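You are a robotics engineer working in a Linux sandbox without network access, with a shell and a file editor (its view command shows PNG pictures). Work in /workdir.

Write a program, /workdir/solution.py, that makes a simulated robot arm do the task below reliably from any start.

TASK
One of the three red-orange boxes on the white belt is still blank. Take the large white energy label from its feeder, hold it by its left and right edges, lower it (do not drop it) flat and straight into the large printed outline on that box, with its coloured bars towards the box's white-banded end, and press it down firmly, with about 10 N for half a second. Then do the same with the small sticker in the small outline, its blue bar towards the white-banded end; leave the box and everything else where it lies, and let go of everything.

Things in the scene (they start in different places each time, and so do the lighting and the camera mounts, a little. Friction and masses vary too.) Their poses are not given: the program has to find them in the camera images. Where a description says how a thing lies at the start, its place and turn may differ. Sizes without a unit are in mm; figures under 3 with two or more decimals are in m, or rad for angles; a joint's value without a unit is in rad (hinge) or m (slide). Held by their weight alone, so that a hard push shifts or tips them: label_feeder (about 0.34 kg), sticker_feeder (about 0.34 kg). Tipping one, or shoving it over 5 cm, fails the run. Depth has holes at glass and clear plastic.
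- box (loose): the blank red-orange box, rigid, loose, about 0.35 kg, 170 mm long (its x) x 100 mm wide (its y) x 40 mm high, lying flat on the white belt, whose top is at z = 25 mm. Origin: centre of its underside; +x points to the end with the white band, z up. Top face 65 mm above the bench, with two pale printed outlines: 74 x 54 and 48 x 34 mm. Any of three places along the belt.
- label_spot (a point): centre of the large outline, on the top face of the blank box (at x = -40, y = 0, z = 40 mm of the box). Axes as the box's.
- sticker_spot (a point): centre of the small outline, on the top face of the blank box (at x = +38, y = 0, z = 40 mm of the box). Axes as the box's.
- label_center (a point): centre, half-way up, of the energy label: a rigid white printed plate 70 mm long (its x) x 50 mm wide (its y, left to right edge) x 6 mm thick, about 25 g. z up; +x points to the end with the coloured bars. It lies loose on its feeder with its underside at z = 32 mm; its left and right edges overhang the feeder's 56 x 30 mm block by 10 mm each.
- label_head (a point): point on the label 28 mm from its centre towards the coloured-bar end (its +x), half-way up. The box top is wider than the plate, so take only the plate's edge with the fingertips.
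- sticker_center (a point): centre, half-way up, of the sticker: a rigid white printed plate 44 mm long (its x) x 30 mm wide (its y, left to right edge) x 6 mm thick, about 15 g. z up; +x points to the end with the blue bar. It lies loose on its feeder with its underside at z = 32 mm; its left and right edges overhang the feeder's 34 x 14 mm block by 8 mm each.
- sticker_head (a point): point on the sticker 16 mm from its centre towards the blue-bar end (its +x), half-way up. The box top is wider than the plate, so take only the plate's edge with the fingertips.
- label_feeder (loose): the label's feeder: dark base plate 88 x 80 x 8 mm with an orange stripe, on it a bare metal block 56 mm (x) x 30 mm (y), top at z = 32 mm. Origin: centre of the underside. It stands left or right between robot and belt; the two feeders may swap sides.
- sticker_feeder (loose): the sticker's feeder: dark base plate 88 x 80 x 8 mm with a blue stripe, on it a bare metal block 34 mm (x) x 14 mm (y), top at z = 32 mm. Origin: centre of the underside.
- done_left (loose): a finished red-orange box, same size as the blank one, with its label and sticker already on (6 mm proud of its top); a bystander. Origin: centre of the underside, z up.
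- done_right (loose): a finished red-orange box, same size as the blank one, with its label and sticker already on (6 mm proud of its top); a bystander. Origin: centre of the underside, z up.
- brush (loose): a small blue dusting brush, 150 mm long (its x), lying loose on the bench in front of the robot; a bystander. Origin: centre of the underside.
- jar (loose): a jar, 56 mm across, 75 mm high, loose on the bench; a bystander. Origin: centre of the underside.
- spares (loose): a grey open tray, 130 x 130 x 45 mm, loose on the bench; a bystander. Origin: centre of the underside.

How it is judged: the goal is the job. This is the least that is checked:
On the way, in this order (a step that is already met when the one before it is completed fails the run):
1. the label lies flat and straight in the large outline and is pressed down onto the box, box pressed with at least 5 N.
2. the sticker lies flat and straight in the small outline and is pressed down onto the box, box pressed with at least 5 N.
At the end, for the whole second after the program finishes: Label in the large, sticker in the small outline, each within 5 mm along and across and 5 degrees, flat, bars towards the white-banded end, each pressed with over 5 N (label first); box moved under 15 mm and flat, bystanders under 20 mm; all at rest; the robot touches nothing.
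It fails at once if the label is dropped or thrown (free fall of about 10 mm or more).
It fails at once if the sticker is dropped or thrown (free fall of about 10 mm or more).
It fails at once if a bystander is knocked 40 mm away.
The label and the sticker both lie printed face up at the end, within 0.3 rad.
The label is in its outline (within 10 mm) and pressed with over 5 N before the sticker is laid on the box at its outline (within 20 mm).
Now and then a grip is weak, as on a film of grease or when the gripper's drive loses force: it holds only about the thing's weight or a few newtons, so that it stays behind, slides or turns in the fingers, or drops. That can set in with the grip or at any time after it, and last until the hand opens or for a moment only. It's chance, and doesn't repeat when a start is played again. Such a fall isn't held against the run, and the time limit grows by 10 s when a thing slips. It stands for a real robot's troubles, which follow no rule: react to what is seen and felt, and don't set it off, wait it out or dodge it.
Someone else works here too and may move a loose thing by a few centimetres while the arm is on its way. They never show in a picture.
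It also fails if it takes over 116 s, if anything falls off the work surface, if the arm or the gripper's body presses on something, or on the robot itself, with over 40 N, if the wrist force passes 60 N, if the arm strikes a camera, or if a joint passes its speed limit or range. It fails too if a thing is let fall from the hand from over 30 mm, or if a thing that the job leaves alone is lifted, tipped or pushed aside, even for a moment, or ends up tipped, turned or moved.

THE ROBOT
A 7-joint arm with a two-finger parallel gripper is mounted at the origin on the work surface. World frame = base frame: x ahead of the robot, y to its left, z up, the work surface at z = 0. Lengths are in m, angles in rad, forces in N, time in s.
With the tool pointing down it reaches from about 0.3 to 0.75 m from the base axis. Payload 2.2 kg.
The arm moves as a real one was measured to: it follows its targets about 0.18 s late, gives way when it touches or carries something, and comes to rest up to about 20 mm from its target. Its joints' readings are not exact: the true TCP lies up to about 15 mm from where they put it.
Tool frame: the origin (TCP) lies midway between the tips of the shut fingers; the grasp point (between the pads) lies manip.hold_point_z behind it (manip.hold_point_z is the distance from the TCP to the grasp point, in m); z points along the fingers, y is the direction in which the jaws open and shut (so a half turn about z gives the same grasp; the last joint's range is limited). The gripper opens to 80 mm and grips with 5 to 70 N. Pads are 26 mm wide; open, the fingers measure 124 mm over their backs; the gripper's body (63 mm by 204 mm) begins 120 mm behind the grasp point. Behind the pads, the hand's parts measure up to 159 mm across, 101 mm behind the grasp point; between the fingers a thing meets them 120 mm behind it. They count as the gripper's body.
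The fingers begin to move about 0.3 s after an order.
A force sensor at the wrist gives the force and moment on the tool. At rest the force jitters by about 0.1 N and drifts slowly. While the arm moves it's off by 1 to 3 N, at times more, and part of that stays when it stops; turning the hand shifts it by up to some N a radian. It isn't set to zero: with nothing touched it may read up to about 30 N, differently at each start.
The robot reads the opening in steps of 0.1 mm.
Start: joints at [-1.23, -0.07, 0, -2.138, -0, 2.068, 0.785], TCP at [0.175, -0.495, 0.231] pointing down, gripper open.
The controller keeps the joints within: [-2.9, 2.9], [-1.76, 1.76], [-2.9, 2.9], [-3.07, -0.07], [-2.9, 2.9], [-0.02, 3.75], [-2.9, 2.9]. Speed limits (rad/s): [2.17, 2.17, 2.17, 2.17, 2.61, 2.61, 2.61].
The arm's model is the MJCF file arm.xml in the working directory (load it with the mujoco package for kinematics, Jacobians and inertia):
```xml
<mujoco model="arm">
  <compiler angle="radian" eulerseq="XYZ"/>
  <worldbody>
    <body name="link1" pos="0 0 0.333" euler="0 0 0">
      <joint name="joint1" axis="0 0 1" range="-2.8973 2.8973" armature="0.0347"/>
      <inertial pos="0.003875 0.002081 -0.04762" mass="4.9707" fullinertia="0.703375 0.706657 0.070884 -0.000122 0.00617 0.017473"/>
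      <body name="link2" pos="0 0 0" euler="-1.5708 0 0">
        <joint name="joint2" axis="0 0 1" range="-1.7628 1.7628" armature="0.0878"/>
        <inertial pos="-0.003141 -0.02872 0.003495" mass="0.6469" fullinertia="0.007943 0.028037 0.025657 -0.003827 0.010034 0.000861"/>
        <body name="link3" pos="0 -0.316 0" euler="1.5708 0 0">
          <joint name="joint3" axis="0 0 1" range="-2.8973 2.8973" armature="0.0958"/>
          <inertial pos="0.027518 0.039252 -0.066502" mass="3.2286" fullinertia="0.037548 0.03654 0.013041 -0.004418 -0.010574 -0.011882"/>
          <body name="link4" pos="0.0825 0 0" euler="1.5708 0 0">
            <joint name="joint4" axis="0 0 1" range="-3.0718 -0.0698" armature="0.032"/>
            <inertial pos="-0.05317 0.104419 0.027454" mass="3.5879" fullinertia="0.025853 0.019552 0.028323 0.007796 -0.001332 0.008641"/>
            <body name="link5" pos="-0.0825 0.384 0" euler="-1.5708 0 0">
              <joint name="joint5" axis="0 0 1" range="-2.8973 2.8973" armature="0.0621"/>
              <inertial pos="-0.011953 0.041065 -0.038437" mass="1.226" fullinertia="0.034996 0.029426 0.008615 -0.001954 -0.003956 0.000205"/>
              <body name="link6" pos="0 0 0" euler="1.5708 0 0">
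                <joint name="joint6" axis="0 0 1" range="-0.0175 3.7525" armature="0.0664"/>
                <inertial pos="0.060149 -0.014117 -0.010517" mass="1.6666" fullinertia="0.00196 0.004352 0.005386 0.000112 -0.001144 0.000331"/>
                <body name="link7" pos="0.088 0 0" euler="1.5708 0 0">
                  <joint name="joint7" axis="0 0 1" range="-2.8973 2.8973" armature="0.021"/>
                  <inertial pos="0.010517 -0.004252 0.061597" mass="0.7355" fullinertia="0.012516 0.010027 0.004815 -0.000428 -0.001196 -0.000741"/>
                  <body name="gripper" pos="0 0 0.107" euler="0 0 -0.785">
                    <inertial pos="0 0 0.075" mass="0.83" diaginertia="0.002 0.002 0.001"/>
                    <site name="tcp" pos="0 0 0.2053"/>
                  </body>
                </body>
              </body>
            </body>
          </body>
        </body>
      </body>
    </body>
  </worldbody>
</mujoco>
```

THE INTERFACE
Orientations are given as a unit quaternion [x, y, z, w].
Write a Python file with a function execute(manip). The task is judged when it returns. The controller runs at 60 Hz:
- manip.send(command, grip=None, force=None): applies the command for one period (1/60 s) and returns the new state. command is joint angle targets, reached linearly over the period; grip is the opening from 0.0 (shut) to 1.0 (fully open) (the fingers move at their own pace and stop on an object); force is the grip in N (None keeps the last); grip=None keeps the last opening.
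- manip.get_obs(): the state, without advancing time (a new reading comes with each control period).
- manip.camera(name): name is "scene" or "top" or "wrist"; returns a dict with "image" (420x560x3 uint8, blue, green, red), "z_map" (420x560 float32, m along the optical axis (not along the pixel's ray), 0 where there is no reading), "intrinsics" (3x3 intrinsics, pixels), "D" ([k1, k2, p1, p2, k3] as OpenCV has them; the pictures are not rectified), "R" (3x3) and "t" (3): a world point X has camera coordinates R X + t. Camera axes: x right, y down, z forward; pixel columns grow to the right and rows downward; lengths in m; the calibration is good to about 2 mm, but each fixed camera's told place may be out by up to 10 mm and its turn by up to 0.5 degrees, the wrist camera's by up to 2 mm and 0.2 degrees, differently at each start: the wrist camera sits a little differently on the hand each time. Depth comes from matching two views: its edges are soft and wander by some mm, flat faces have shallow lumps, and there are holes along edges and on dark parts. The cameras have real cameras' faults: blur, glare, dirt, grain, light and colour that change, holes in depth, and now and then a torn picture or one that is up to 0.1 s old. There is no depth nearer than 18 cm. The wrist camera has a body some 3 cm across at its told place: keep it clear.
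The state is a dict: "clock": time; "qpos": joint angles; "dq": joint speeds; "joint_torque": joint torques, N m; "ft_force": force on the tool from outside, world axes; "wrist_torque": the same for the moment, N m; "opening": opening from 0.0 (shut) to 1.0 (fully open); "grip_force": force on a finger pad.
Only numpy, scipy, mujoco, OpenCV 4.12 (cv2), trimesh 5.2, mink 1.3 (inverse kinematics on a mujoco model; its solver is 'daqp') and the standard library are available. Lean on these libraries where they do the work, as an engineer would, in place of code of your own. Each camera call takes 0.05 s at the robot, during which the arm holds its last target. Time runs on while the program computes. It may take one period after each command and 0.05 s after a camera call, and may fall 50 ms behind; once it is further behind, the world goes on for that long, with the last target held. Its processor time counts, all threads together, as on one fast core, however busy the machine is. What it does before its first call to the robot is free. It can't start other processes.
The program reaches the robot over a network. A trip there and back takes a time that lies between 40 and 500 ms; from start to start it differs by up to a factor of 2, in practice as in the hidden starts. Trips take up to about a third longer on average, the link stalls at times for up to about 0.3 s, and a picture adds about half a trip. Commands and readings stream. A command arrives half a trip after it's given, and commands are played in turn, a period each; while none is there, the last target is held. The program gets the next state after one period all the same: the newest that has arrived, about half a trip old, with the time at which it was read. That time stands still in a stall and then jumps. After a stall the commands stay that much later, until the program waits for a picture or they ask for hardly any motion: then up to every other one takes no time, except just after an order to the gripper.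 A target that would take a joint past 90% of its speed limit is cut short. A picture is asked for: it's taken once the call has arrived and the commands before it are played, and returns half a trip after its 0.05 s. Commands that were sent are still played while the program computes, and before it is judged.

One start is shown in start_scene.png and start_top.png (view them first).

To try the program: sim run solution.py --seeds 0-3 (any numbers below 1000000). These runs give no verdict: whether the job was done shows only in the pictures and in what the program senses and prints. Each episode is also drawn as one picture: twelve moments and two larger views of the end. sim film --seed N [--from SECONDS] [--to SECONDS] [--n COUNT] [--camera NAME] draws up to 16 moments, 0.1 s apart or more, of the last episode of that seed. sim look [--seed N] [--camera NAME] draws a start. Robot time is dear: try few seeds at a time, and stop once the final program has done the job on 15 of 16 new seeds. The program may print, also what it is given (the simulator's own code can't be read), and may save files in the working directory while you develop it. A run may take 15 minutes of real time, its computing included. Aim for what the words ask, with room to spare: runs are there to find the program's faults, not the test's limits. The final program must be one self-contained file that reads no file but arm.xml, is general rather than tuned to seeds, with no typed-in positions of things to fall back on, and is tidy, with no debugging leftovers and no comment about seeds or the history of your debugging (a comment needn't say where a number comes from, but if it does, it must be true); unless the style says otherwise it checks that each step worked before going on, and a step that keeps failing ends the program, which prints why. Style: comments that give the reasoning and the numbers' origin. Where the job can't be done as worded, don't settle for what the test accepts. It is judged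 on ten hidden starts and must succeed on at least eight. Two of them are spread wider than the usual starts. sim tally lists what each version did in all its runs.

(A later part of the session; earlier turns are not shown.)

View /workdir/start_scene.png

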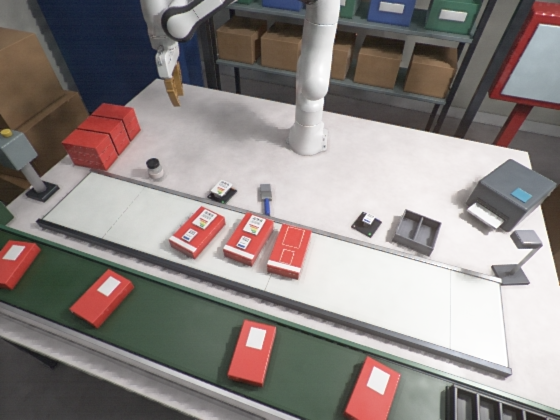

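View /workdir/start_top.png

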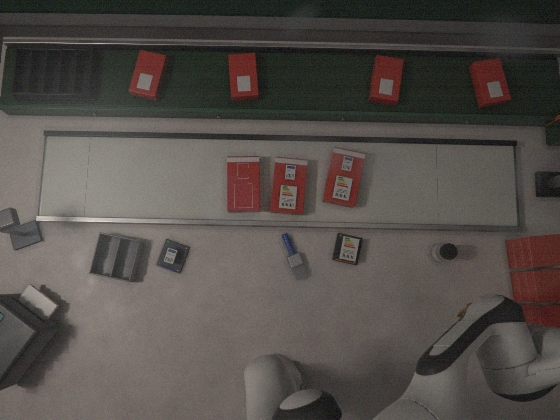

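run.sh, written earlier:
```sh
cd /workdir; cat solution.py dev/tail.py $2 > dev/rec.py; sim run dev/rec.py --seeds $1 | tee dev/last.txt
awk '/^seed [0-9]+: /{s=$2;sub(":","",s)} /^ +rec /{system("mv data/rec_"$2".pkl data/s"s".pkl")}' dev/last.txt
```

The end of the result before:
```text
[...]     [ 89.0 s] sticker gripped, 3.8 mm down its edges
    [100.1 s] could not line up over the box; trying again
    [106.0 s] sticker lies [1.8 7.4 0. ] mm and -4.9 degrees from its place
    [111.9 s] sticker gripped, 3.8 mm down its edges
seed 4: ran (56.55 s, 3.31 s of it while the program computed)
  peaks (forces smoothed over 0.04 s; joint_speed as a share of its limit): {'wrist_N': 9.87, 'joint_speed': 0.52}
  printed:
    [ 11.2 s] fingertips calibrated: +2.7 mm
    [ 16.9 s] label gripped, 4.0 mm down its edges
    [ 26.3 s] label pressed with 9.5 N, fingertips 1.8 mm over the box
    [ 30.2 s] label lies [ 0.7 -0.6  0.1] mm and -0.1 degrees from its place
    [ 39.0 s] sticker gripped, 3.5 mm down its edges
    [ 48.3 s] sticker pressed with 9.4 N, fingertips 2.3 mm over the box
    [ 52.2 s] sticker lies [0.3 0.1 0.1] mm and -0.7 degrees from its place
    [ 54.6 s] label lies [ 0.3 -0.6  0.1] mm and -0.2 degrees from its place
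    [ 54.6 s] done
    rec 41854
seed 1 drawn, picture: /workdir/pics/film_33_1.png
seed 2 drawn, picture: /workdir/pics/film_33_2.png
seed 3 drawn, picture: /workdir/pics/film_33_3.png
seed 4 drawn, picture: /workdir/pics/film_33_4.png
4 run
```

```bash
cd /workdir; cat > dev/ed.py <<'E'
s=open('solution.py').read()
def rep(a,b):
    global s
    assert s.count(a)==1,(s.count(a),a)
    s=s.replace(a,b);open('solution.py','w').write(s)
def between(a,b,new):
    i=s.index(a);j=s.index(b,i);rep(s[i:j],new)
E
PYTHONPATH=dev python - <<'E'
from ed import *
rep('''    def find(self, thing''','''    def track(self, thing, T, use_depth=True):
        """Sharpen a pose that is right to a few mm, or None if the thing isn't there."""
        for _ in range(3):  # Plane and print each sharpen the other's fit.
            T = self.fit_plane(thing, T) if use_depth else T
            score, T = (0.0, None) if T is None else self.fit_print(thing, T)
            if score < 0.5:
                return None
        return T if score > (0.85 if thing.name == "box" else 0.7) else None

    def find(self, thing''')
between('''            for _ in range(3):  # Plane and print each sharpen the other's fit.
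                T =''','''                return T
        return None''','''            T = self.track(thing, T, use_depth)
            if T is not None and allowed(T):
''')
rep('if valid.mean() < 0.35:','if valid.mean() < (0.1 if thing.name == "box" else 0.35):  # Too little of it shows.')
between('''        self.travel(goal() @ pose(-0.01))''','''        raise StepFailed("could not line up over the box")''','''        def look():
            nonlocal held
            view = self.arm.camera("wrist")
            self.check_grip()
            seen = view.find(plate, self.arm.hand @ held, 0.015, 0.1, use_depth=False)  # Too near for depth.
            if seen is not None:
                held = relative(self.arm.hand, seen)
            view.hide_plate(plate, self.arm.hand @ held)
            return view

        for attempt in range(4):
            # From over one end, the camera sees the rest of the box past the fingers and the plate.
            turn = pose(-plate.spot) @ relative(self.box, goal())
            self.travel(self.box @ turn @ pose(-0.055), TRAVEL_HEIGHT + 0.02 * attempt)
            if not self.see_box(look(), self.placed):
                continue
            # From just over the outline too little shows for a search. It is enough to take out
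            # the last mm, and to notice that the box has been moved.
            for _ in range(3):
                self.arm.move(goal() @ pose(z=-HOVER))
                box = look().track(box_with(self.placed), self.box)
                if box is None or np.linalg.norm(relative(self.box, box)[:3, 3]) > 0.006:
                    break
                self.box = box
                error = relative(goal() @ pose(z=-HOVER), self.arm.hand)
                if np.linalg.norm(error[:3, 3]) < 0.004 and abs(yaw_of(error)) < 0.03:
                    return goal()
''')
E
python - <<'E'
s=open('/workdir/dev/tail.py').read()
i=s.index('_find=View');j=s.index('_fp=View')
s=s[:i]+'''_track=View.track
def track(self,thing,guess,use_depth=True):
    self.score=0;T=_track(self,thing,guess,use_depth)
    REC['F'].append((len(REC['P'])-1,tuple(thing),guess,self.clear.copy(),0,use_depth,T,self.score));return T
View.track=track
'''+s[j:]
s=s.replace("    r=_step(","    if self.clock>CUT:raise GiveUp2('cut')\n    r=_step(").replace("_execute=execute","_execute=execute\nCUT=85\nclass GiveUp2(Exception):pass").replace("    except Exception:","    except GiveUp2:print('cut')\n    except Exception:")
open('/workdir/dev/tail.py','w').write(s)
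E
bash dev/run.sh 2-3; python dev/show.py 3; cp pics/b.png pics/c.png; python dev/show.py 2
```

View /workdir/pics/b.png

```text
seed 2: ran (86.57 s, 5.41 s of it while the program computed)
  peaks (forces smoothed over 0.04 s; joint_speed as a share of its limit): {'wrist_N': 9.81, 'joint_speed': 0.52}
  printed:
    [ 10.7 s] fingertips calibrated: +0.9 mm
    [ 16.4 s] label gripped, 4.0 mm down its edges
    [ 25.6 s] label pressed with 9.5 N, fingertips 1.8 mm over the box
    [ 29.4 s] label lies [ 0.9 -0.4  0. ] mm and -0.4 degrees from its place
    [ 38.8 s] sticker gripped, 3.4 mm down its edges
    [ 48.9 s] sticker pressed with 9.7 N, fingertips 2.2 mm over the box
    [ 52.5 s] sticker lies [-12.    0.8   0. ] mm and 0.8 degrees from its place
    [ 58.2 s] sticker gripped, 3.6 mm down its edges
    [ 69.5 s] sticker pressed with 9.6 N, fingertips -1.0 mm over the box
    [ 73.1 s] sticker lies [-11.    1.1  -0. ] mm and 3.4 degrees from its place
    [ 79.8 s] bad grip on the sticker: 0.5 mm, 7.6 N; trying again
    [ 84.1 s] could not see the sticker and the box together; trying again
    cut
    rec 96756
seed 3: ran (86.63 s, 3.84 s of it while the program computed)
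  peaks (forces smoothed over 0.04 s; joint_speed as a share of its limit): {'wrist_N': 9.97, 'joint_speed': 0.62}
  printed:
    [ 12.2 s] fingertips calibrated: -1.1 mm
    [ 18.2 s] label gripped, 3.9 mm down its edges
    [ 26.7 s] label pressed with 9.5 N, fingertips 2.0 mm over the box
    [ 30.7 s] label lies [ 0.3 -0.2  0.1] mm and 0.5 degrees from its place
    [ 41.7 s] sticker gripped, 3.6 mm down its edges
    [ 58.9 s] sticker pressed with 10.2 N, fingertips 2.2 mm over the box
    [ 62.8 s] sticker lies [0.6 7.6 0. ] mm and -3.3 degrees from its place
    [ 68.8 s] sticker gripped, 3.7 mm down its edges
    [ 77.5 s] sticker pressed with 9.5 N, fingertips 2.0 mm over the box
    [ 81.5 s] sticker lies [0.7 8.1 0.1] mm and 0.2 degrees from its place
    cut
    rec 742414
seed 2 drawn, picture: /workdir/pics/film_35_2.png
seed 3 drawn, picture: /workdir/pics/film_35_3.png
2 run
1 5.4 label 0.96 [372.5 301.4  46.1] -27.54 [-29.5  -8.1] hand [-25.8 -17.1  79.3] -2.43
2 8.4 label 0.89 [370.4 302.5  45. ] -27.09 [-31.9 -11.5] hand [ 1.6  0.5 16.5] -0.57
3 15.1 label 0.88 [371.1 303.1  45.1] -27.15 [-32.1 -10.8] hand [-0.6 -1.2 16. ] 0.08
4 21.5 label 0.76 [578.7 178.6 128.5] -0.33 [-2.1  3.9] hand [ 0.6  0.8 -5. ] 0.49
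4 21.5 box 0.99 [643.1 182.1  75. ] 1.25 [-29.3   7.4] hand [-62.4  -1.8  50.3] -1.08
5 23.3 label 0.74 [602.6 182.   95.1] 1.15 [-30.3   6.9] hand [ 0.6  0.8 -5. ] 0.57
5 23.3 box 0.99 [642.5 183.3  74.6] 1.53 [-29.8   6.2] hand [-38.6   0.4  16.7] 0.19
6 30.1 label 0.97 [603.6 181.3  80.1] 1.92 [-29.    4.3] hand [-19.4   1.2  44.7] -0.33
7 30.7 label 0.97 [603.6 181.3  80.1] 1.92 [-27.9   3.8] hand [-19.4   1.2  44.7] -0.33
7 30.7 box 0.99 [643.4 182.5  75.2] 1.45 [-29.2   6.1] hand [-59.1   0.8  50.8] 0.14
8 33.8 sticker 0.96 [ 293.5 -346.5   45.7] -56.99 [-5.1 30.8] hand [-26.1  -0.6  81.8] -3.00
9 36.9 sticker 0.96 [ 295.  -344.2   44.9] -57.09 [-16.6  27.2] hand [ 0.5 -2.4 19.7] 0.08
10 45.7 sticker 0.87 [588.4 174.5 127.4] 0.80 [-28.6   6.3] hand [ 1.   7.9 -4.7] 0.70
10 45.7 box 0.99 [643.4 182.5  75. ] 1.40 [-28.8   6.2] hand [-52.6   0.8  49.2] 0.10
11 47.7 sticker 0.75 [682.7 180.8  96.5] 8.96 [-29.2   6.3] hand [ 1.3 11.5 -4.7] -6.81
11 47.7 box 0.99 [642.6 183.5  73.1] 1.24 [-28.9   8.1] hand [40.5  7.8 17.5] 0.91
12 49.2 sticker 0.78 [679.9 189.2  95.5] -0.32 [-28.5   8.7] hand [ 0.9  7.3 -4.7] -5.29
12 49.2 box 0.99 [642.3 183.9  73.2] 1.18 [-28.8   6.4] hand [39.3 11.7 16.4] -6.78
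13 50.6 sticker 0.83 [680.2 183.8  94. ] -4.51 [-28.8   6.7] hand [ 0.6  8.6 -4.7] 0.38
13 50.6 box 0.99 [642.4 183.8  73.1] 1.18 [-28.9   8. ] hand [39.8  7.6 15.1] -5.30
14 53.4 sticker 0.75 [587.5 178.7 149.5] 5.18 [-28.5   8. ] hand [ 1.3 11.8 -4.7] -3.64
14 53.4 box 0.99 [643.8 182.2  75.2] 1.30 [-29.6   6.1] hand [-53.6   9.1  71.1] 0.24
15 55.4 sticker 0.81 [681.4 187.6  98. ] 0.82 [-29.7   6. ] hand [ 0.8  7.7 -4.7] -3.08
15 55.4 box 0.99 [642.4 183.7  73.2] 1.21 [-29.6   7.2] hand [40.6 10.5 18.9] -3.47
16 62.3 sticker 0.97 [681.7 190.9  80.8] -2.42 [-30.1   9.3] hand [-19.4  -8.   44.5] 3.64
17 62.8 sticker 0.97 [681.7 190.9  80.7] -2.40 [-36.8  10. ] hand [-19.1  -8.   44.7] 3.63
17 62.8 box 0.98 [643.5 182.6  73.6] 0.93 [-30.5   8.6] hand [18.8  0.8 50.6] 0.29
18 65.7 sticker 0.84 [680.8 191.8  80.4] -2.49 [-33.9   8.1] hand [ 0.9 -0.7 16.5] 0.09
19 71.6 sticker 0.86 [587.7 173.6 130. ] 2.27 [-30.2   8.7] hand [ 0.6  7.9 -4.9] -1.36
19 71.6 box 0.99 [643.4 182.5  75.1] 1.40 [-29.5   5.6] hand [-53.8  -0.1  51.7] -0.49
20 73.6 sticker 0.84 [681.  183.5  98. ] -0.28 [-29.7   5.3] hand [ 0.3  8.2 -4.9] 0.35
20 73.6 box 0.99 [642.5 183.5  73.1] 1.24 [-29.6   7.8] hand [39.7  7.2 18.9] -1.17
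21 80.9 sticker 0.97 [681.9 191.3  80.8] 1.18 [-32.3  16.4] hand [-20.   -7.7  44.6] 0.06
22 81.5 sticker 0.97 [681.9 191.3  80.8] 1.12 [-31.4   0.7] hand [-20.   -7.1  44.7] 0.12
22 81.5 box 0.98 [643.5 182.5  73.6] 0.89 [-30.2   8.5] hand [18.7  0.6 50.6] 0.34
23 84.6 sticker 0.83 [681.1 192.   80.3] 1.12 [-33.9   8.2] hand [ 1.  -0.8 16.7] 0.01
[[-34. -56.   0.  31. -19.   7.  -3.]
 [  0.   0.   0.   0.   0.   0.   0.]
 [-24. -70.   0.  25.  29.   7.   2.]]
1 4.3 label 0.95 [ 376.6 -358.7   43.5] 32.84 [-7.2 28.3] hand [-6.1 13.1 82. ] -2.87
2 7.1 label 0.93 [ 377.7 -356.    43.2] 33.01 [-10.   26.3] hand [-1.4 -1.2 16. ] -0.35
3 13.4 label 0.93 [ 378.3 -356.6   43.3] 33.00 [-11.2  27.4] hand [-0.3  1.4 16.1] -0.00
4 20.6 label 0.85 [572.5 100.1 126.5] -9.71 [0.3 5. ] hand [-0.2  0.8 -3. ] -0.18
4 20.6 box 0.98 [624.2  83.9  72.5] -12.93 [-29.1  13.7] hand [-52.6   4.6  52.6] 3.06
5 22.2 label 0.87 [584.4  93.4  92.4] -12.86 [-28.4  15.4] hand [-0.2  0.8 -3. ] -0.19
5 22.2 box 0.98 [623.6  85.4  72.3] -12.74 [-28.9  11.6] hand [-39.6  -0.1  18.3] -0.31
6 28.9 label 0.94 [586.1  92.6  77.6] -13.15 [-31.2  13.5] hand [-19.5   1.   47.1] 0.46
7 29.4 label 0.94 [586.1  92.6  77.6] -13.16 [-30.2  13.7] hand [-19.5   0.9  47.1] 0.47
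7 29.4 box 0.99 [624.5  84.3  72.8] -12.81 [-28.2  11.9] hand [-58.7   0.7  53.1] 0.11
8 31.9 sticker 0.97 [324.4 334.2  43.4] -16.39 [-30.7  -1.2] hand [-17.5  -8.4  82.4] 6.34
9 35.0 sticker 0.00 None
9 35.0 sticker 0.89 [321.6 335.9  42.7] -15.11 [-26.8 -10.4] hand [ 3.6 -0.9 17.7] -1.28
10 42.2 sticker 0.65 None
10 42.2 sticker 0.47 None
10 42.2 sticker 0.52 None
10 42.2 sticker 0.41 None
10 42.2 box 0.99 [624.5  84.3  72.6] -12.90 [-28.9  12.3] hand [-52.9  -0.   53.4] 0.14
11 44.2 sticker 0.71 [672.7  72.4  95.1] -14.01 [-28.7  12.4] hand [-11.8   1.5  -2.4] 1.14
11 44.2 box 0.98 [623.8  85.6  70.6] -12.86 [-28.5  13.9] hand [39.6 -0.3 20.6] -0.02
12 45.7 sticker 0.52 None
12 45.7 sticker 0.68 None
12 45.7 sticker 0.47 None
12 45.7 box 0.98 [623.9  85.4  70.9] -12.76 [-28.5  13.7] hand [25.6  2.5 17.7] 1.04
13 52.1 sticker 0.96 [650.4  79.4  77.9] -12.14 [-38.4  19. ] hand [-7.3 -0.2 47.1] -0.60
14 52.5 sticker 0.96 [650.4  79.4  77.9] -12.18 [-39.4  13.5] hand [-7.3  0.1 47.1] -0.56
14 52.5 box 0.94 [625.1  84.3  71.1] -12.98 [-27.8  16.5] hand [18.2  0.6 53.1] 0.24
15 55.3 sticker 0.94 [649.6  80.6  77.7] -11.69 [-30.1  12.6] hand [ 1.  -1.  16.2] -0.49
16 60.8 sticker 0.70 [570.1  96.4 127.8] -12.05 [-27.3  16.8] hand [ 0.9  0.2 -2.7] -0.94
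16 60.8 box 0.99 [624.6  84.3  72.6] -12.91 [-28.8  12.1] hand [-53.2  -0.5  54.2] -0.08
17 62.7 sticker 0.69 None
17 62.7 sticker 0.74 [663.   82.6  95.4] -19.18 [-28.7  12.1] hand [ 1.  -6.4 -2.7] 5.35
17 62.7 box 0.97 [623.7  85.6  70.6] -12.89 [-28.4  14.1] hand [40.1 -0.8 20.9] -0.94
18 64.2 sticker 0.74 [671.4  67.   93.6] -11.24 [-28.4  13.7] hand [-11.8   1.8  -2.7] 3.73
18 64.2 box 0.98 [623.6  85.2  70.6] -12.85 [-28.   15.6] hand [39.4 -5.9 18.8] 5.35
19 65.7 sticker 0.51 None
19 65.7 sticker 0.65 None
19 65.7 sticker 0.45 None
19 65.7 box 0.98 [623.9  85.2  70.9] -12.72 [-28.4  13.9] hand [25.8  2.  18.7] 3.60
20 72.7 sticker 0.96 [651.5  79.4  77.9] -9.54 [-37.8  14.4] hand [-8.6 -0.3 47.7] -3.17
21 73.1 sticker 0.96 [651.5  79.4  77.9] -9.56 [-39.6  18.4] hand [-8.5 -0.5 47.7] -3.16
21 73.1 box 0.95 [625.1  84.3  71.1] -12.97 [-28.3  16.2] hand [18.1  0.1 53.6] 0.25
22 75.9 sticker 0.94 [650.7  80.6  77.7] -8.81 [-34.    5.2] hand [ 1.  -0.8 16.4] -0.76
23 82.2 sticker 0.97 [658.1 110.3  78. ] -9.79 [-35.    9.3] hand [-20.9 -31.3  47.9] 1.00
24 82.6 sticker 0.97 [658.1 110.3  77.9] -9.80 [-34.    6.8] hand [-20.9 -31.1  48. ] 1.01
24 82.6 box 0.72 None
24 82.6 box 0.40 None
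24 82.6 box 0.00 None
24 82.6 box 0.43 None
24 82.6 box 0.72 None
24 82.6 box 0.00 None
24 82.6 box 0.40 None
24 82.6 box 0.00 None
25 83.4 sticker 0.97 [658.1 110.3  77.9] -9.76 [-33.2  14.3] hand [-20.9 -31.5  47.8] 0.96
25 83.4 box 0.72 None
25 83.4 box 0.41 None
25 83.4 box 0.00 None
25 83.4 box 0.43 None
25 83.4 box 0.72 None
25 83.4 box 0.00 None
25 83.4 box 0.41 None
25 83.4 box 0.00 None
26 84.1 sticker 0.97 [658.1 110.3  77.9] -9.79 [-30.3   8.4] hand [-21.1 -31.2  47.8] 0.99
26 84.1 box 0.72 None
26 84.1 box 0.69 None
26 84.1 box 0.00 None
26 84.1 box 0.43 None
26 84.1 box 0.72 None
26 84.1 box 0.00 None
26 84.1 box 0.69 None
26 84.1 box 0.00 None
[[-35. -47.   0.  28. -18.   8.  -3.]
 [  0.   0.   0.   0.   0.   0.   0.]
 [-22. -52.   0.  21.  29.   9.   2.]]
```

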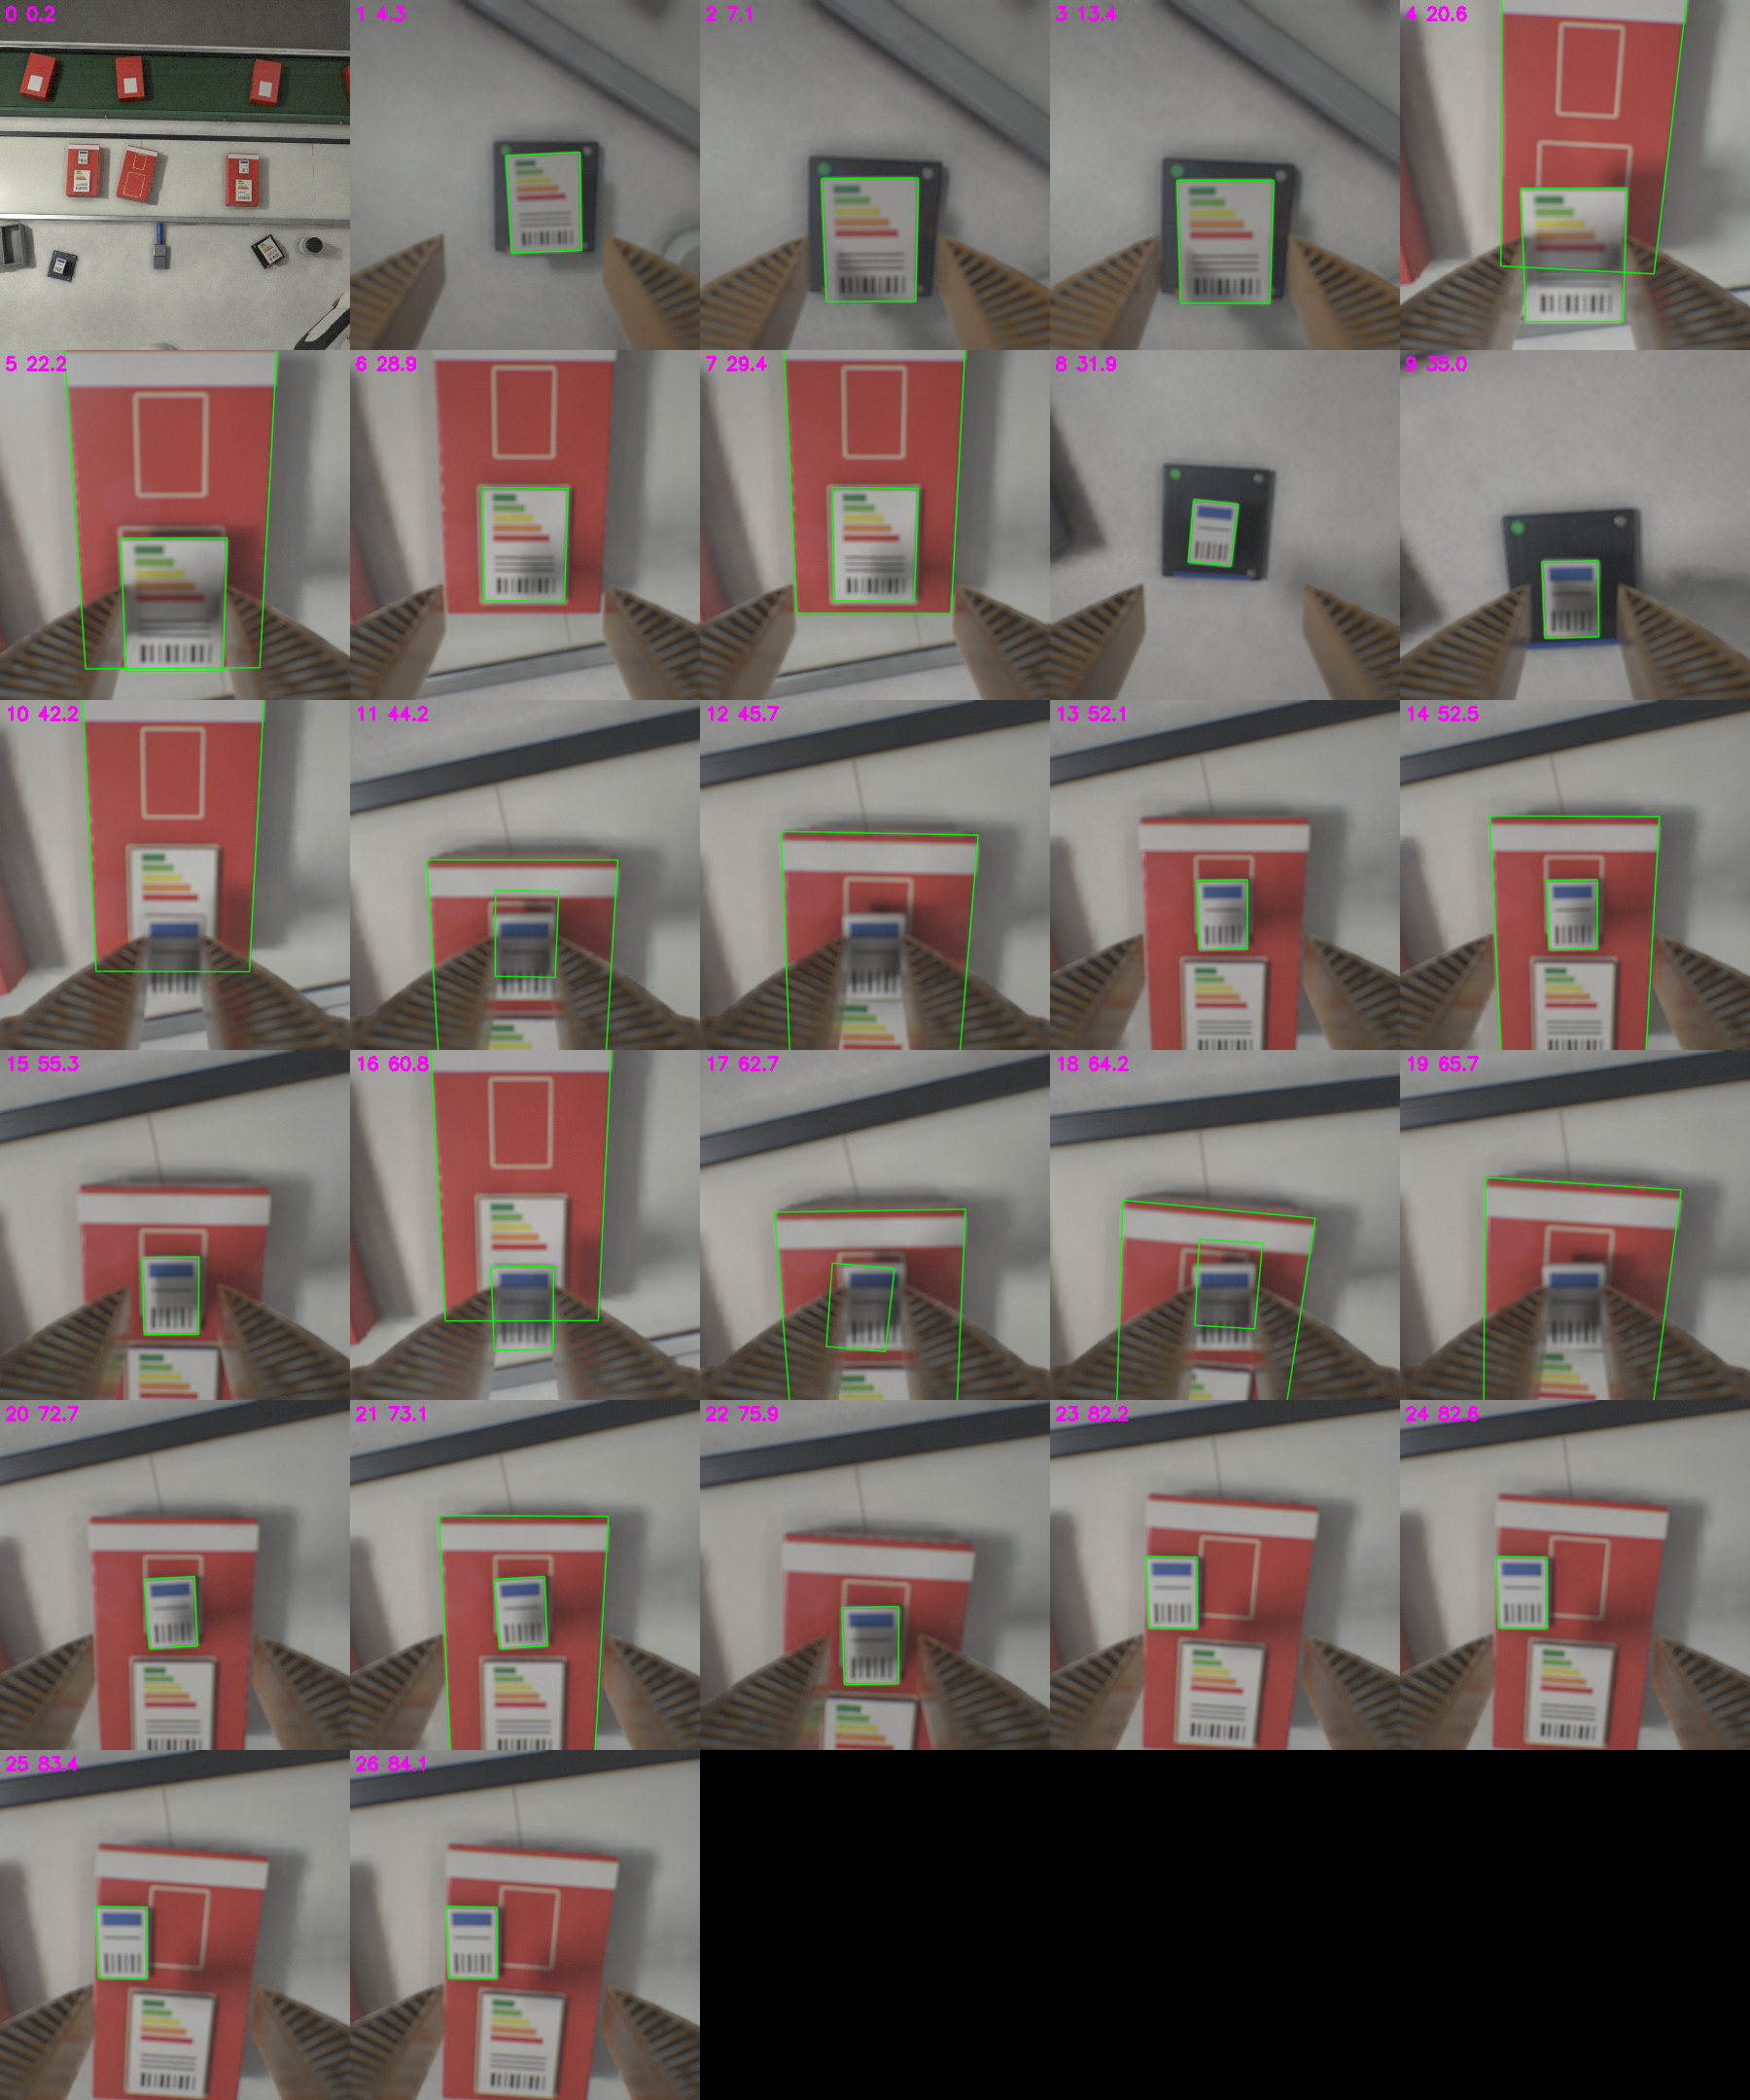

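```bash
cd /workdir; python dev/show.py 2 64 82 >/dev/null; sim film --seed 2 --from 75.5 --to 80.5 --n 12 --camera wrist | tee dev/f.txt; cp $(grep -o '/workdir.*png' dev/f.txt) pics/f.png
```

View /workdir/pics/a.png

View /workdir/pics/f.png

```text
picture: /workdir/pics/part_0_2.png
```

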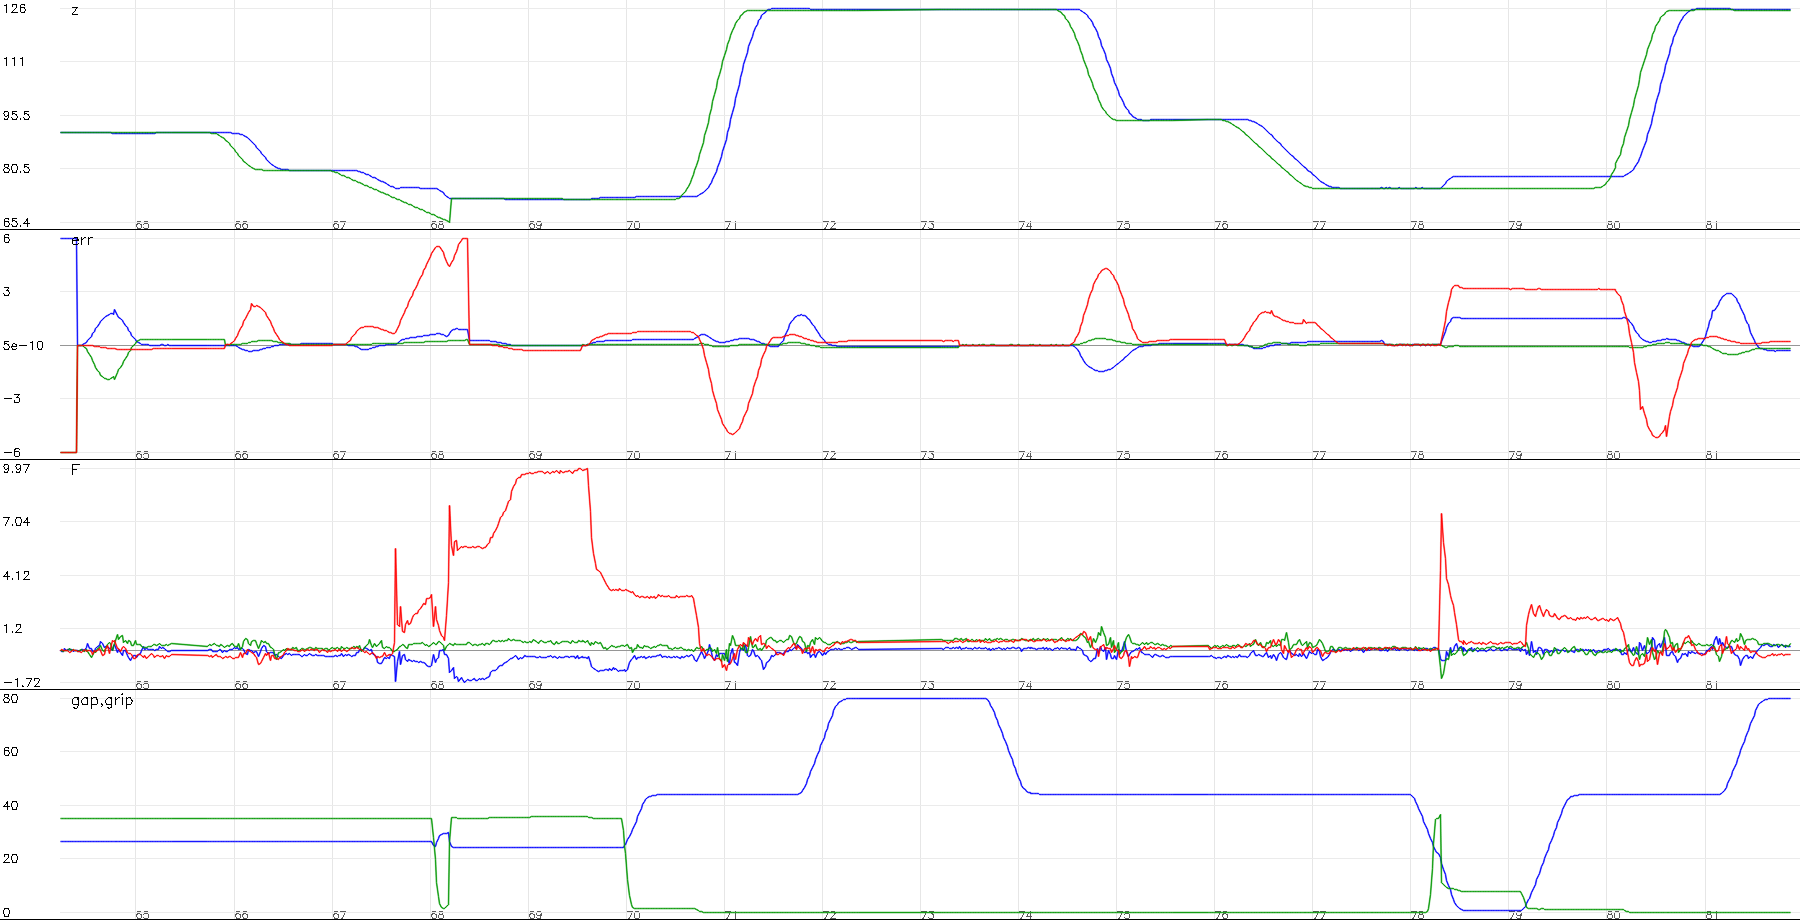

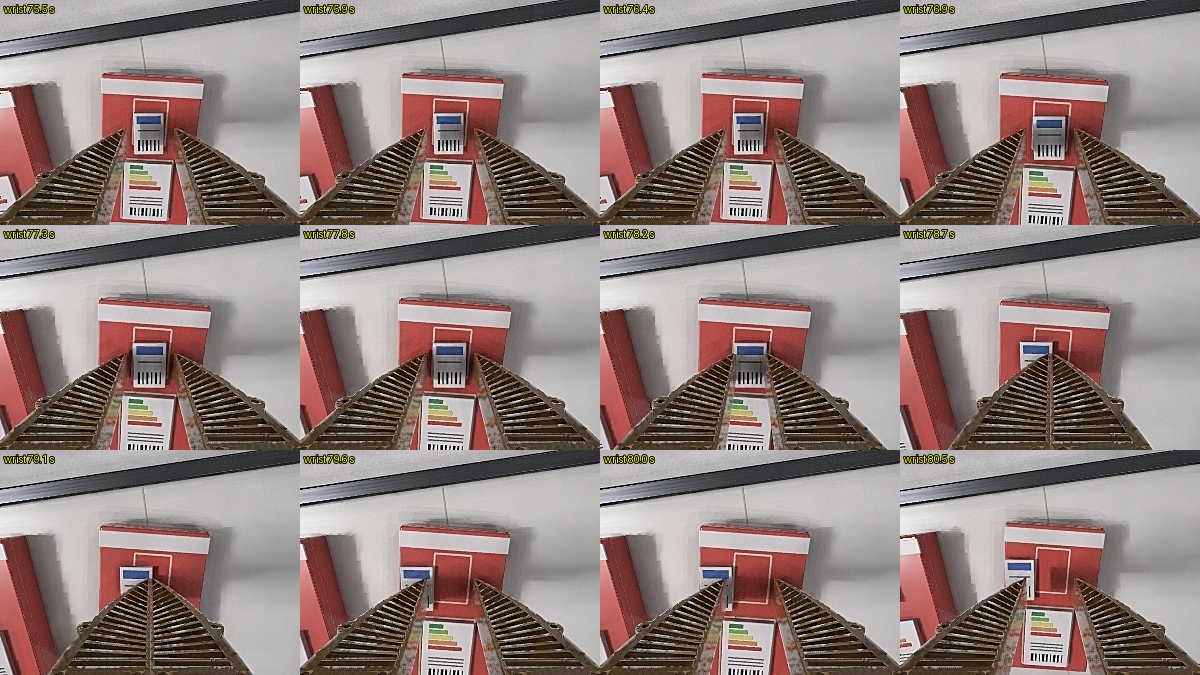

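```bash
cd /workdir; cat > dev/t3.py <<'E'
import sys;sys.path.insert(0,'.')
import solution as S
from solution import *
import pickle
np.set_printoptions(precision=2,suppress=True,linewidth=170)
cases=[]
for sd in sys.argv[1:]:
    R=pickle.load(open('data/s%s.pkl'%sd,'rb'));P=R['P']
    class M:
        def get_obs(s):return P[0][2]
    A=Arm(M());seen=set()
    for i,th,g,r,tu,ud,T,sc in R['F']:
        if th[0]=='box' or i in seen or (ud and T is None):continue
        seen.add(i);th={'label':LABEL,'sticker':STICKER}[th[0]];v=View(P[i][1]);h=A.forward(P[i][2]['qpos']);v.hide_fingers(h,P[i][2]['opening']*.08)
        if not ud:T=h@pose(0,0,relative(h,g)[2,3])@POINT_DOWN
        cases.append((v,th,T,ud))
def dark(image,step,k):
    paper=cv2.morphologyEx(image,cv2.MORPH_CLOSE,square(k,step));return (paper-image)/(paper+10)
def mk(k,w):
    def f(thing,image,step):
        image=blur(image,.0006/step);return dark(image.mean(2),step,k)+w*np.ptp(dark(image,step,.012),axis=2)
    return f
for name,f in[('old',S.feature)]+[((k,w),mk(k,w)) for k in(.004,.005,.007) for w in(.5,1)]:
    S.feature=f;print(name)
    for th0 in(LABEL,STICKER):
      for ud0 in(True,False):
        r=[]
        for v,th,T,ud in cases:
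            if th is not th0 or ud!=ud0:continue
            s,U=v.fit_print(th,T@pose(.001,-.001,yaw=.03));s,U=v.fit_print(th,U);e=relative(T,U);bad=0
            for d in(pose(0,.008),pose(0,-.008),pose(0,.004),pose(.012),pose(.006),pose(-.006),pose(yaw=np.pi)):
                b,V=v.fit_print(th,U@d)
                if np.linalg.norm(V[:3,3]-U[:3,3])>.002 or abs(yaw_of(relative(U,V)))>.1:bad=max(bad,b)
            r.append((s,s-bad,abs(e[0,3])*1e3,abs(e[1,3])*1e3,abs(np.degrees(yaw_of(e)))))
        r=np.array(r);print('  ',th0.name,ud0,len(r),'min',r.min(0)[:2],'mean',r.mean(0),'max',r.max(0)[2:])
E
python dev/t3.py 0 1 2 3 4
```

```text
old
   label True 29 min [0.88 0.33] mean [0.94 0.69 0.   0.01 0.01] max [0.01 0.02 0.03]
   label False 10 min [0.74 0.13] mean [0.86 0.27 0.26 0.76 0.19] max [0.6  1.07 0.57]
   sticker True 32 min [0.83 0.19] mean [0.95 0.27 0.   0.   0.01] max [0.01 0.02 0.04]
   sticker False 21 min [ 0.31 -0.44] mean [ 0.73 -0.04  1.22  3.8   6.15] max [ 3.2   9.84 33.9 ]
(0.004, 0.5)
   label True 29 min [0.92 0.11] mean [0.94 0.26 0.04 0.03 0.07] max [0.2  0.11 0.21]
   label False 10 min [0.9  0.12] mean [0.92 0.14 0.25 0.73 0.12] max [0.45 1.01 0.23]
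   sticker True 32 min [0.75 0.18] mean [0.84 0.24 0.06 0.21 0.53] max [0.16 0.57 1.46]
   sticker False 21 min [ 0.54 -0.23] mean [ 0.76 -0.02  0.91  1.28  3.1 ] max [ 1.58  3.32 14.17]
(0.004, 1)
   label True 29 min [0.95 0.5 ] mean [0.97 0.54 0.05 0.03 0.06] max [0.23 0.1  0.25]
   label False 10 min [0.94 0.53] mean [0.95 0.56 0.24 0.72 0.12] max [0.42 1.03 0.29]
   sticker True 32 min [0.9  0.11] mean [0.93 0.19 0.09 0.19 0.49] max [0.24 0.51 1.33]
   sticker False 21 min [ 0.82 -0.09] mean [0.9  0.03 0.82 0.92 1.74] max [1.44 2.79 4.45]
(0.005, 0.5)
   label True 29 min [0.93 0.12] mean [0.95 0.51 0.05 0.04 0.07] max [0.24 0.1  0.2 ]
   label False 10 min [0.91 0.1 ] mean [0.93 0.12 0.24 0.72 0.13] max [0.45 1.   0.24]
   sticker True 32 min [0.74 0.16] mean [0.84 0.22 0.04 0.29 0.71] max [0.14 0.69 1.73]
   sticker False 21 min [ 0.54 -0.17] mean [ 0.73 -0.03  0.93  1.53  3.74] max [ 1.5   3.32 13.12]
(0.005, 1)
   label True 29 min [0.95 0.5 ] mean [0.97 0.55 0.06 0.03 0.07] max [0.26 0.11 0.24]
   label False 10 min [0.94 0.55] mean [0.95 0.59 0.24 0.72 0.13] max [0.42 1.02 0.29]
   sticker True 32 min [0.9 0.1] mean [0.93 0.21 0.09 0.21 0.56] max [0.24 0.52 1.47]
   sticker False 21 min [ 0.71 -0.13] mean [0.88 0.01 0.91 1.36 3.26] max [ 1.78  4.15 15.85]
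(0.007, 0.5)
   label True 29 min [0.93 0.59] mean [0.96 0.64 0.05 0.02 0.06] max [0.22 0.07 0.13]
   label False 10 min [0.9 0.1] mean [0.93 0.38 0.24 0.7  0.15] max [0.45 0.99 0.24]
   sticker True 32 min [0.88 0.13] mean [0.93 0.18 0.07 0.15 0.5 ] max [0.15 0.43 1.27]
   sticker False 21 min [ 0.4 -0.5] mean [ 0.84 -0.02  1.05  1.74  4.71] max [ 3.99  8.7  33.28]
(0.007, 1)
   label True 29 min [0.94 0.47] mean [0.97 0.57 0.06 0.03 0.06] max [0.25 0.07 0.19]
   label False 10 min [0.93 0.58] mean [0.95 0.61 0.24 0.7  0.14] max [0.42 1.   0.3 ]
   sticker True 32 min [0.94 0.09] mean [0.97 0.44 0.12 0.06 0.21] max [0.22 0.29 0.81]
   sticker False 21 min [ 0.86 -0.08] mean [0.93 0.02 0.84 1.2  2.33] max [1.37 3.1  6.39]
```

```bash
cd /workdir; PYTHONPATH=dev python - <<'E'
from ed import *
between('GRIP_DEPTH =','JAW_ROOM =','''GRIP_DEPTH = 0.0042     # Of the 6 mm edge; the tips then stay nearly 2 mm clear of the box.
GRIP_FORCE = 18.0       # Carries the press if friction is over 0.3. Much more can squeeze a plate out.
GAP_TOLERANCE = 0.006   # The soft pads give 0.1 to 0.2 mm per N, so the opening reads under the width.
''')
rep("self.holding.size[1] - FINGER_FLEX - 0.004","self.holding.size[1] - GAP_TOLERANCE")
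between("        if abs(arm.gap + FINGER_FLEX","        self.holding = plate\n",'''        if abs(arm.gap - width) > GAP_TOLERANCE or arm.state["grip_force"] < GRIP_FORCE / 2:
            problem = f"bad grip on the {plate.name}: {arm.gap / MM:.1f} mm, {arm.state['grip_force']:.1f} N"
            self.release(plate)
            raise StepFailed(problem)
''')
between("    def release(self):","    def press_with_tips",'''    def release(self, plate):
        self.holding = self.lost_at = None
        # Empty fingers may be resting on top of the plate and would drag it: they open after rising.
        if self.arm.gap > plate.size[1] / 2:
            self.arm.set_gap(min(max(plate.size[1], self.arm.gap) + JAW_ROOM, FULL_OPENING))

''')
rep("        self.release()\n        return pressed","        self.release(plate)\n        return pressed")
rep("        self.release()\n","        self.release(plate)\n")
rep("0.001 < clearance","0.0008 < clearance")
between("def ink(","def redness",'''def ink(image, step, widest=0.012):
    """Darkness against the paper close by, per colour: blind to the light's strength and tint.

    Only marks narrower than widest count; the widest one printed, the blue bar, has 8 mm.
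    """
    image = blur(image, 0.0006 / step)
    paper = cv2.morphologyEx(image, cv2.MORPH_CLOSE, square(widest, step))
    return (paper - image) / (paper + 10)


''')
rep('''    return redness(image, step) if thing.name == "box" else ink(image, step).mean(axis=2)
''','''    if thing.name == "box":
        return redness(image, step)
    # Thin lines plus colour. The fingers' shadow, being wide and grey, is neither.
    return ink(image.mean(axis=2), step, 0.007) + np.ptp(ink(image, step), axis=2)
''')
rep("        drawn = pattern(thing, step)\n",'''        drawn = pattern(BOX if thing.name == "box" else thing, step)  # Plates on a box get masked.\n''')
rep('''        return T if score > (0.85 if thing.name == "box" else 0.7) else None
''','''        if thing.name == "box":
            return T if score > 0.85 else None
        return T if score > 0.8 and self.likeness(thing, T) > 0.62 else None

    def likeness(self, plate, T):
        """Correlation of the print in full colour, which a mere coloured stripe does not pass."""
        step = 0.0005
        drawn = pattern(plate, step)
        image, valid, _ = self.rectify(T, np.array(drawn.shape[1::-1]) // 2 * step, step)
        return np.corrcoef(ink(image, step)[valid].ravel(), ink(drawn, step)[valid].ravel())[0, 1]
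''')
between("            nonlocal held\n","            view.hide_plate(plate, self.arm",'''            view = self.arm.camera("wrist")
            self.check_grip()
            seen = view.track(plate, self.arm.hand @ held, use_depth=False)  # Too near for depth.
            if seen is not None:
                # The plate can only slide along the jaws. Where it shows across them is the camera's
                # mount error, which is read off the label: the sticker lies too deep in shadow.
                held[0, 3], across = relative(self.arm.hand, seen)[:2, 3]
                if plate is LABEL and abs(across) < 0.004:
                    held[1, 3] = self.jaw_centre = across
''')
rep("return pose(x, 0, z) @ turn.T","return pose(x, self.jaw_centre, z) @ turn.T")
rep("        self.holding = None\n","        self.jaw_centre = 0.0    # Tool y at which the camera has the middle of the jaws.\n        self.holding = None\n")
rep('''            if seen is not None and self.see_box(view, self.placed + [plate]):
''','''            if seen is None:
                continue
            view.hide_plate(plate, seen)
            if self.see_box(view):
''')
rep("see_box(self, view, plates)","see_box(self, view)");rep("view.find(box_with(plates),","view.find(box_with(self.placed),");rep("see_box(look(), self.placed)","see_box(look())")
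rep("SAG = np.array([0, -1.45, 0, 0.9, 0, 0, 0])","SAG = np.array([-0.15, -1.7, 0, 1.05, 0, 0.06, 0])")
rep("FRICTION = np.array([0.7, 1.15, 0.8, 1.0, 0.6, 0.57, 0.48])","FRICTION = np.array([0.75, 1.15, 0.8, 0.97, 0.85, 0.57, 0.5])")
E
cat > dev/t4.py <<'E'
import sys;sys.path.insert(0,'.')
from solution import *
import pickle
np.set_printoptions(precision=2,suppress=True,linewidth=170)
log=[];fp=View.fit_print
def f(s,th,T):
    r=fp(s,th,T);s.sc=r[0];return r
View.fit_print=f;lk=View.likeness
def l(s,p,T):
    r=lk(s,p,T);log.append((p.name,round(s.sc,2),round(r,2),sd,i,np.round(T[:3,3]*1e3)));return r
View.likeness=l
for sd in sys.argv[1:]:
    R=pickle.load(open('data/s%s.pkl'%sd,'rb'));P=R['P']
    class M:
        def get_obs(s):return P[0][2]
    A=Arm(M())
    for i,(n,c,o) in enumerate(P[:16]):
        if n!='wrist' or o['grip_force']>3:continue
        v=View(c);h=A.forward(o['qpos']);v.hide_fingers(h,o['opening']*.08)
        for th in(LABEL,STICKER):v.find(th,pose(*h[:2,3],.045 if h[0,3]<.48 else .078),.12,allowed=lambda T:False)
log.sort(key=lambda x:x[2]);print(len(log))
for x in log[:25]:print(x)
E
OMP_NUM_THREADS=1 python dev/t4.py 1 2 3 4; bash dev/run.sh 2-5
```

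```text
127
('sticker', 0.83, np.float64(0.08), '3', 6, array([578., 198.,  79.]))
('sticker', 0.83, np.float64(0.09), '3', 7, array([578., 198.,  79.]))
('sticker', 0.82, np.float64(0.13), '1', 6, array([538., 302.,  78.]))
('sticker', 0.82, np.float64(0.14), '1', 7, array([538., 302.,  78.]))
('sticker', 0.81, np.float64(0.14), '1', 14, array([538., 305.,  78.]))
('sticker', 0.83, np.float64(0.14), '4', 6, array([557., -48.,  75.]))
('sticker', 0.82, np.float64(0.15), '4', 14, array([557., -47.,  75.]))
('sticker', 0.82, np.float64(0.15), '4', 15, array([557., -47.,  75.]))
('sticker', 0.81, np.float64(0.16), '1', 15, array([538., 306.,  78.]))
('label', 0.8, np.float64(0.16), '3', 6, array([702., 182.,  77.]))
('sticker', 0.81, np.float64(0.18), '2', 6, array([563., 107.,  77.]))
('sticker', 0.81, np.float64(0.18), '2', 7, array([563., 107.,  77.]))
('sticker', 0.8, np.float64(0.18), '3', 7, array([578., 181.,  79.]))
('sticker', 0.8, np.float64(0.21), '4', 6, array([562., -24.,  75.]))
('sticker', 0.81, np.float64(0.21), '4', 7, array([562., -24.,  75.]))
('sticker', 0.81, np.float64(0.21), '4', 14, array([562., -24.,  75.]))
('sticker', 0.81, np.float64(0.21), '4', 15, array([562., -24.,  75.]))
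('sticker', 0.8, np.float64(0.22), '4', 7, array([559., -37.,  75.]))
('sticker', 0.81, np.float64(0.24), '1', 12, array([537., 314.,  77.]))
('sticker', 0.81, np.float64(0.24), '2', 6, array([559.,  92.,  77.]))
('sticker', 0.81, np.float64(0.24), '2', 7, array([559.,  92.,  77.]))
('sticker', 0.81, np.float64(0.25), '1', 13, array([537., 314.,  77.]))
('sticker', 0.85, np.float64(0.31), '3', 6, array([532., 202.,  32.]))
('sticker', 0.85, np.float64(0.31), '3', 7, array([532., 202.,  32.]))
('sticker', 0.86, np.float64(0.35), '2', 6, array([521., 129.,  29.]))
seed 2: ran (56.72 s, 3.42 s of it while the program computed)
  peaks (forces smoothed over 0.04 s; joint_speed as a share of its limit): {'wrist_N': 9.8, 'joint_speed': 0.52}
  printed:
    [ 10.7 s] fingertips calibrated: +0.9 mm
    [ 16.4 s] label gripped, 4.3 mm down its edges
    [ 25.6 s] label pressed with 9.5 N, fingertips 1.5 mm over the box
    [ 29.3 s] label lies [ 0.8 -0.2  0.1] mm and -0.1 degrees from its place
    [ 40.1 s] sticker gripped, 4.0 mm down its edges
    [ 48.7 s] sticker pressed with 9.8 N, fingertips 1.9 mm over the box
    [ 52.4 s] sticker lies [0.1 0.4 0.1] mm and 0.4 degrees from its place
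    [ 54.8 s] label lies [ 0.5 -0.2  0.1] mm and 0.0 degrees from its place
    [ 54.8 s] done
    rec 411631
seed 3: ran (70.88 s, 3.67 s of it while the program computed)
  peaks (forces smoothed over 0.04 s; joint_speed as a share of its limit): {'wrist_N': 9.89, 'joint_speed': 0.62}
  printed:
    [ 12.3 s] fingertips calibrated: -1.1 mm
    [ 18.3 s] label gripped, 4.2 mm down its edges
    [ 27.5 s] label pressed with 9.0 N, fingertips -1.3 mm over the box
    [ 31.5 s] label lies [ 1.7 -0.1  0.1] mm and 0.0 degrees from its place
    [ 38.7 s] label pressed by the fingertips with 9.2 N
    [ 41.6 s] label lies [2.4 0.1 0.1] mm and 0.0 degrees from its place
    [ 52.7 s] sticker gripped, 4.0 mm down its edges
    [ 62.5 s] sticker pressed with 9.4 N, fingertips 1.4 mm over the box
    [ 66.5 s] sticker lies [0.6 0.3 0.1] mm and -0.4 degrees from its place
    [ 69.0 s] label lies [2.1 0.  0.1] mm and 0.2 degrees from its place
    [ 69.0 s] done
    rec 561130
seed 4: ran (56.36 s, 3.28 s of it while the program computed)
  peaks (forces smoothed over 0.04 s; joint_speed as a share of its limit): {'wrist_N': 9.79, 'joint_speed': 0.52}
  printed:
    [ 11.2 s] fingertips calibrated: +2.8 mm
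    [ 17.0 s] label gripped, 4.3 mm down its edges
    [ 26.3 s] label pressed with 9.4 N, fingertips 1.6 mm over the box
    [ 30.2 s] label lies [ 0.8 -0.4  0.2] mm and 0.1 degrees from its place
    [ 39.1 s] sticker gripped, 3.8 mm down its edges
    [ 48.1 s] sticker pressed with 9.5 N, fingertips 2.0 mm over the box
    [ 52.0 s] sticker lies [-0.7  0.3  0.2] mm and -0.5 degrees from its place
    [ 54.4 s] label lies [ 0.4 -0.4  0.2] mm and -0.0 degrees from its place
    [ 54.4 s] done
    rec 90027
seed 5: ran (55.94 s, 3.29 s of it while the program computed)
  peaks (forces smoothed over 0.04 s; joint_speed as a share of its limit): {'wrist_N': 9.91, 'joint_speed': 0.62}
  printed:
    [ 11.5 s] fingertips calibrated: +1.2 mm
    [ 17.2 s] label gripped, 4.1 mm down its edges
    [ 25.9 s] label pressed with 9.4 N, fingertips 1.8 mm over the box
    [ 29.5 s] label lies [-0.7  0.2  0.2] mm and -0.3 degrees from its place
    [ 39.5 s] sticker gripped, 4.0 mm down its edges
    [ 48.1 s] sticker pressed with 9.9 N, fingertips 1.7 mm over the box
    [ 51.7 s] sticker lies [ 0.9 -1.1  0.1] mm and -1.0 degrees from its place
    [ 54.0 s] label lies [-1.   0.2  0.2] mm and -0.2 degrees from its place
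    [ 54.0 s] done
    rec 679051
seed 2 drawn, picture: /workdir/pics/film_39_2.png
seed 3 drawn, picture: /workdir/pics/film_39_3.png
seed 4 drawn, picture: /workdir/pics/film_39_4.png
seed 5 drawn, picture: /workdir/pics/film_39_5.png
4 run
```

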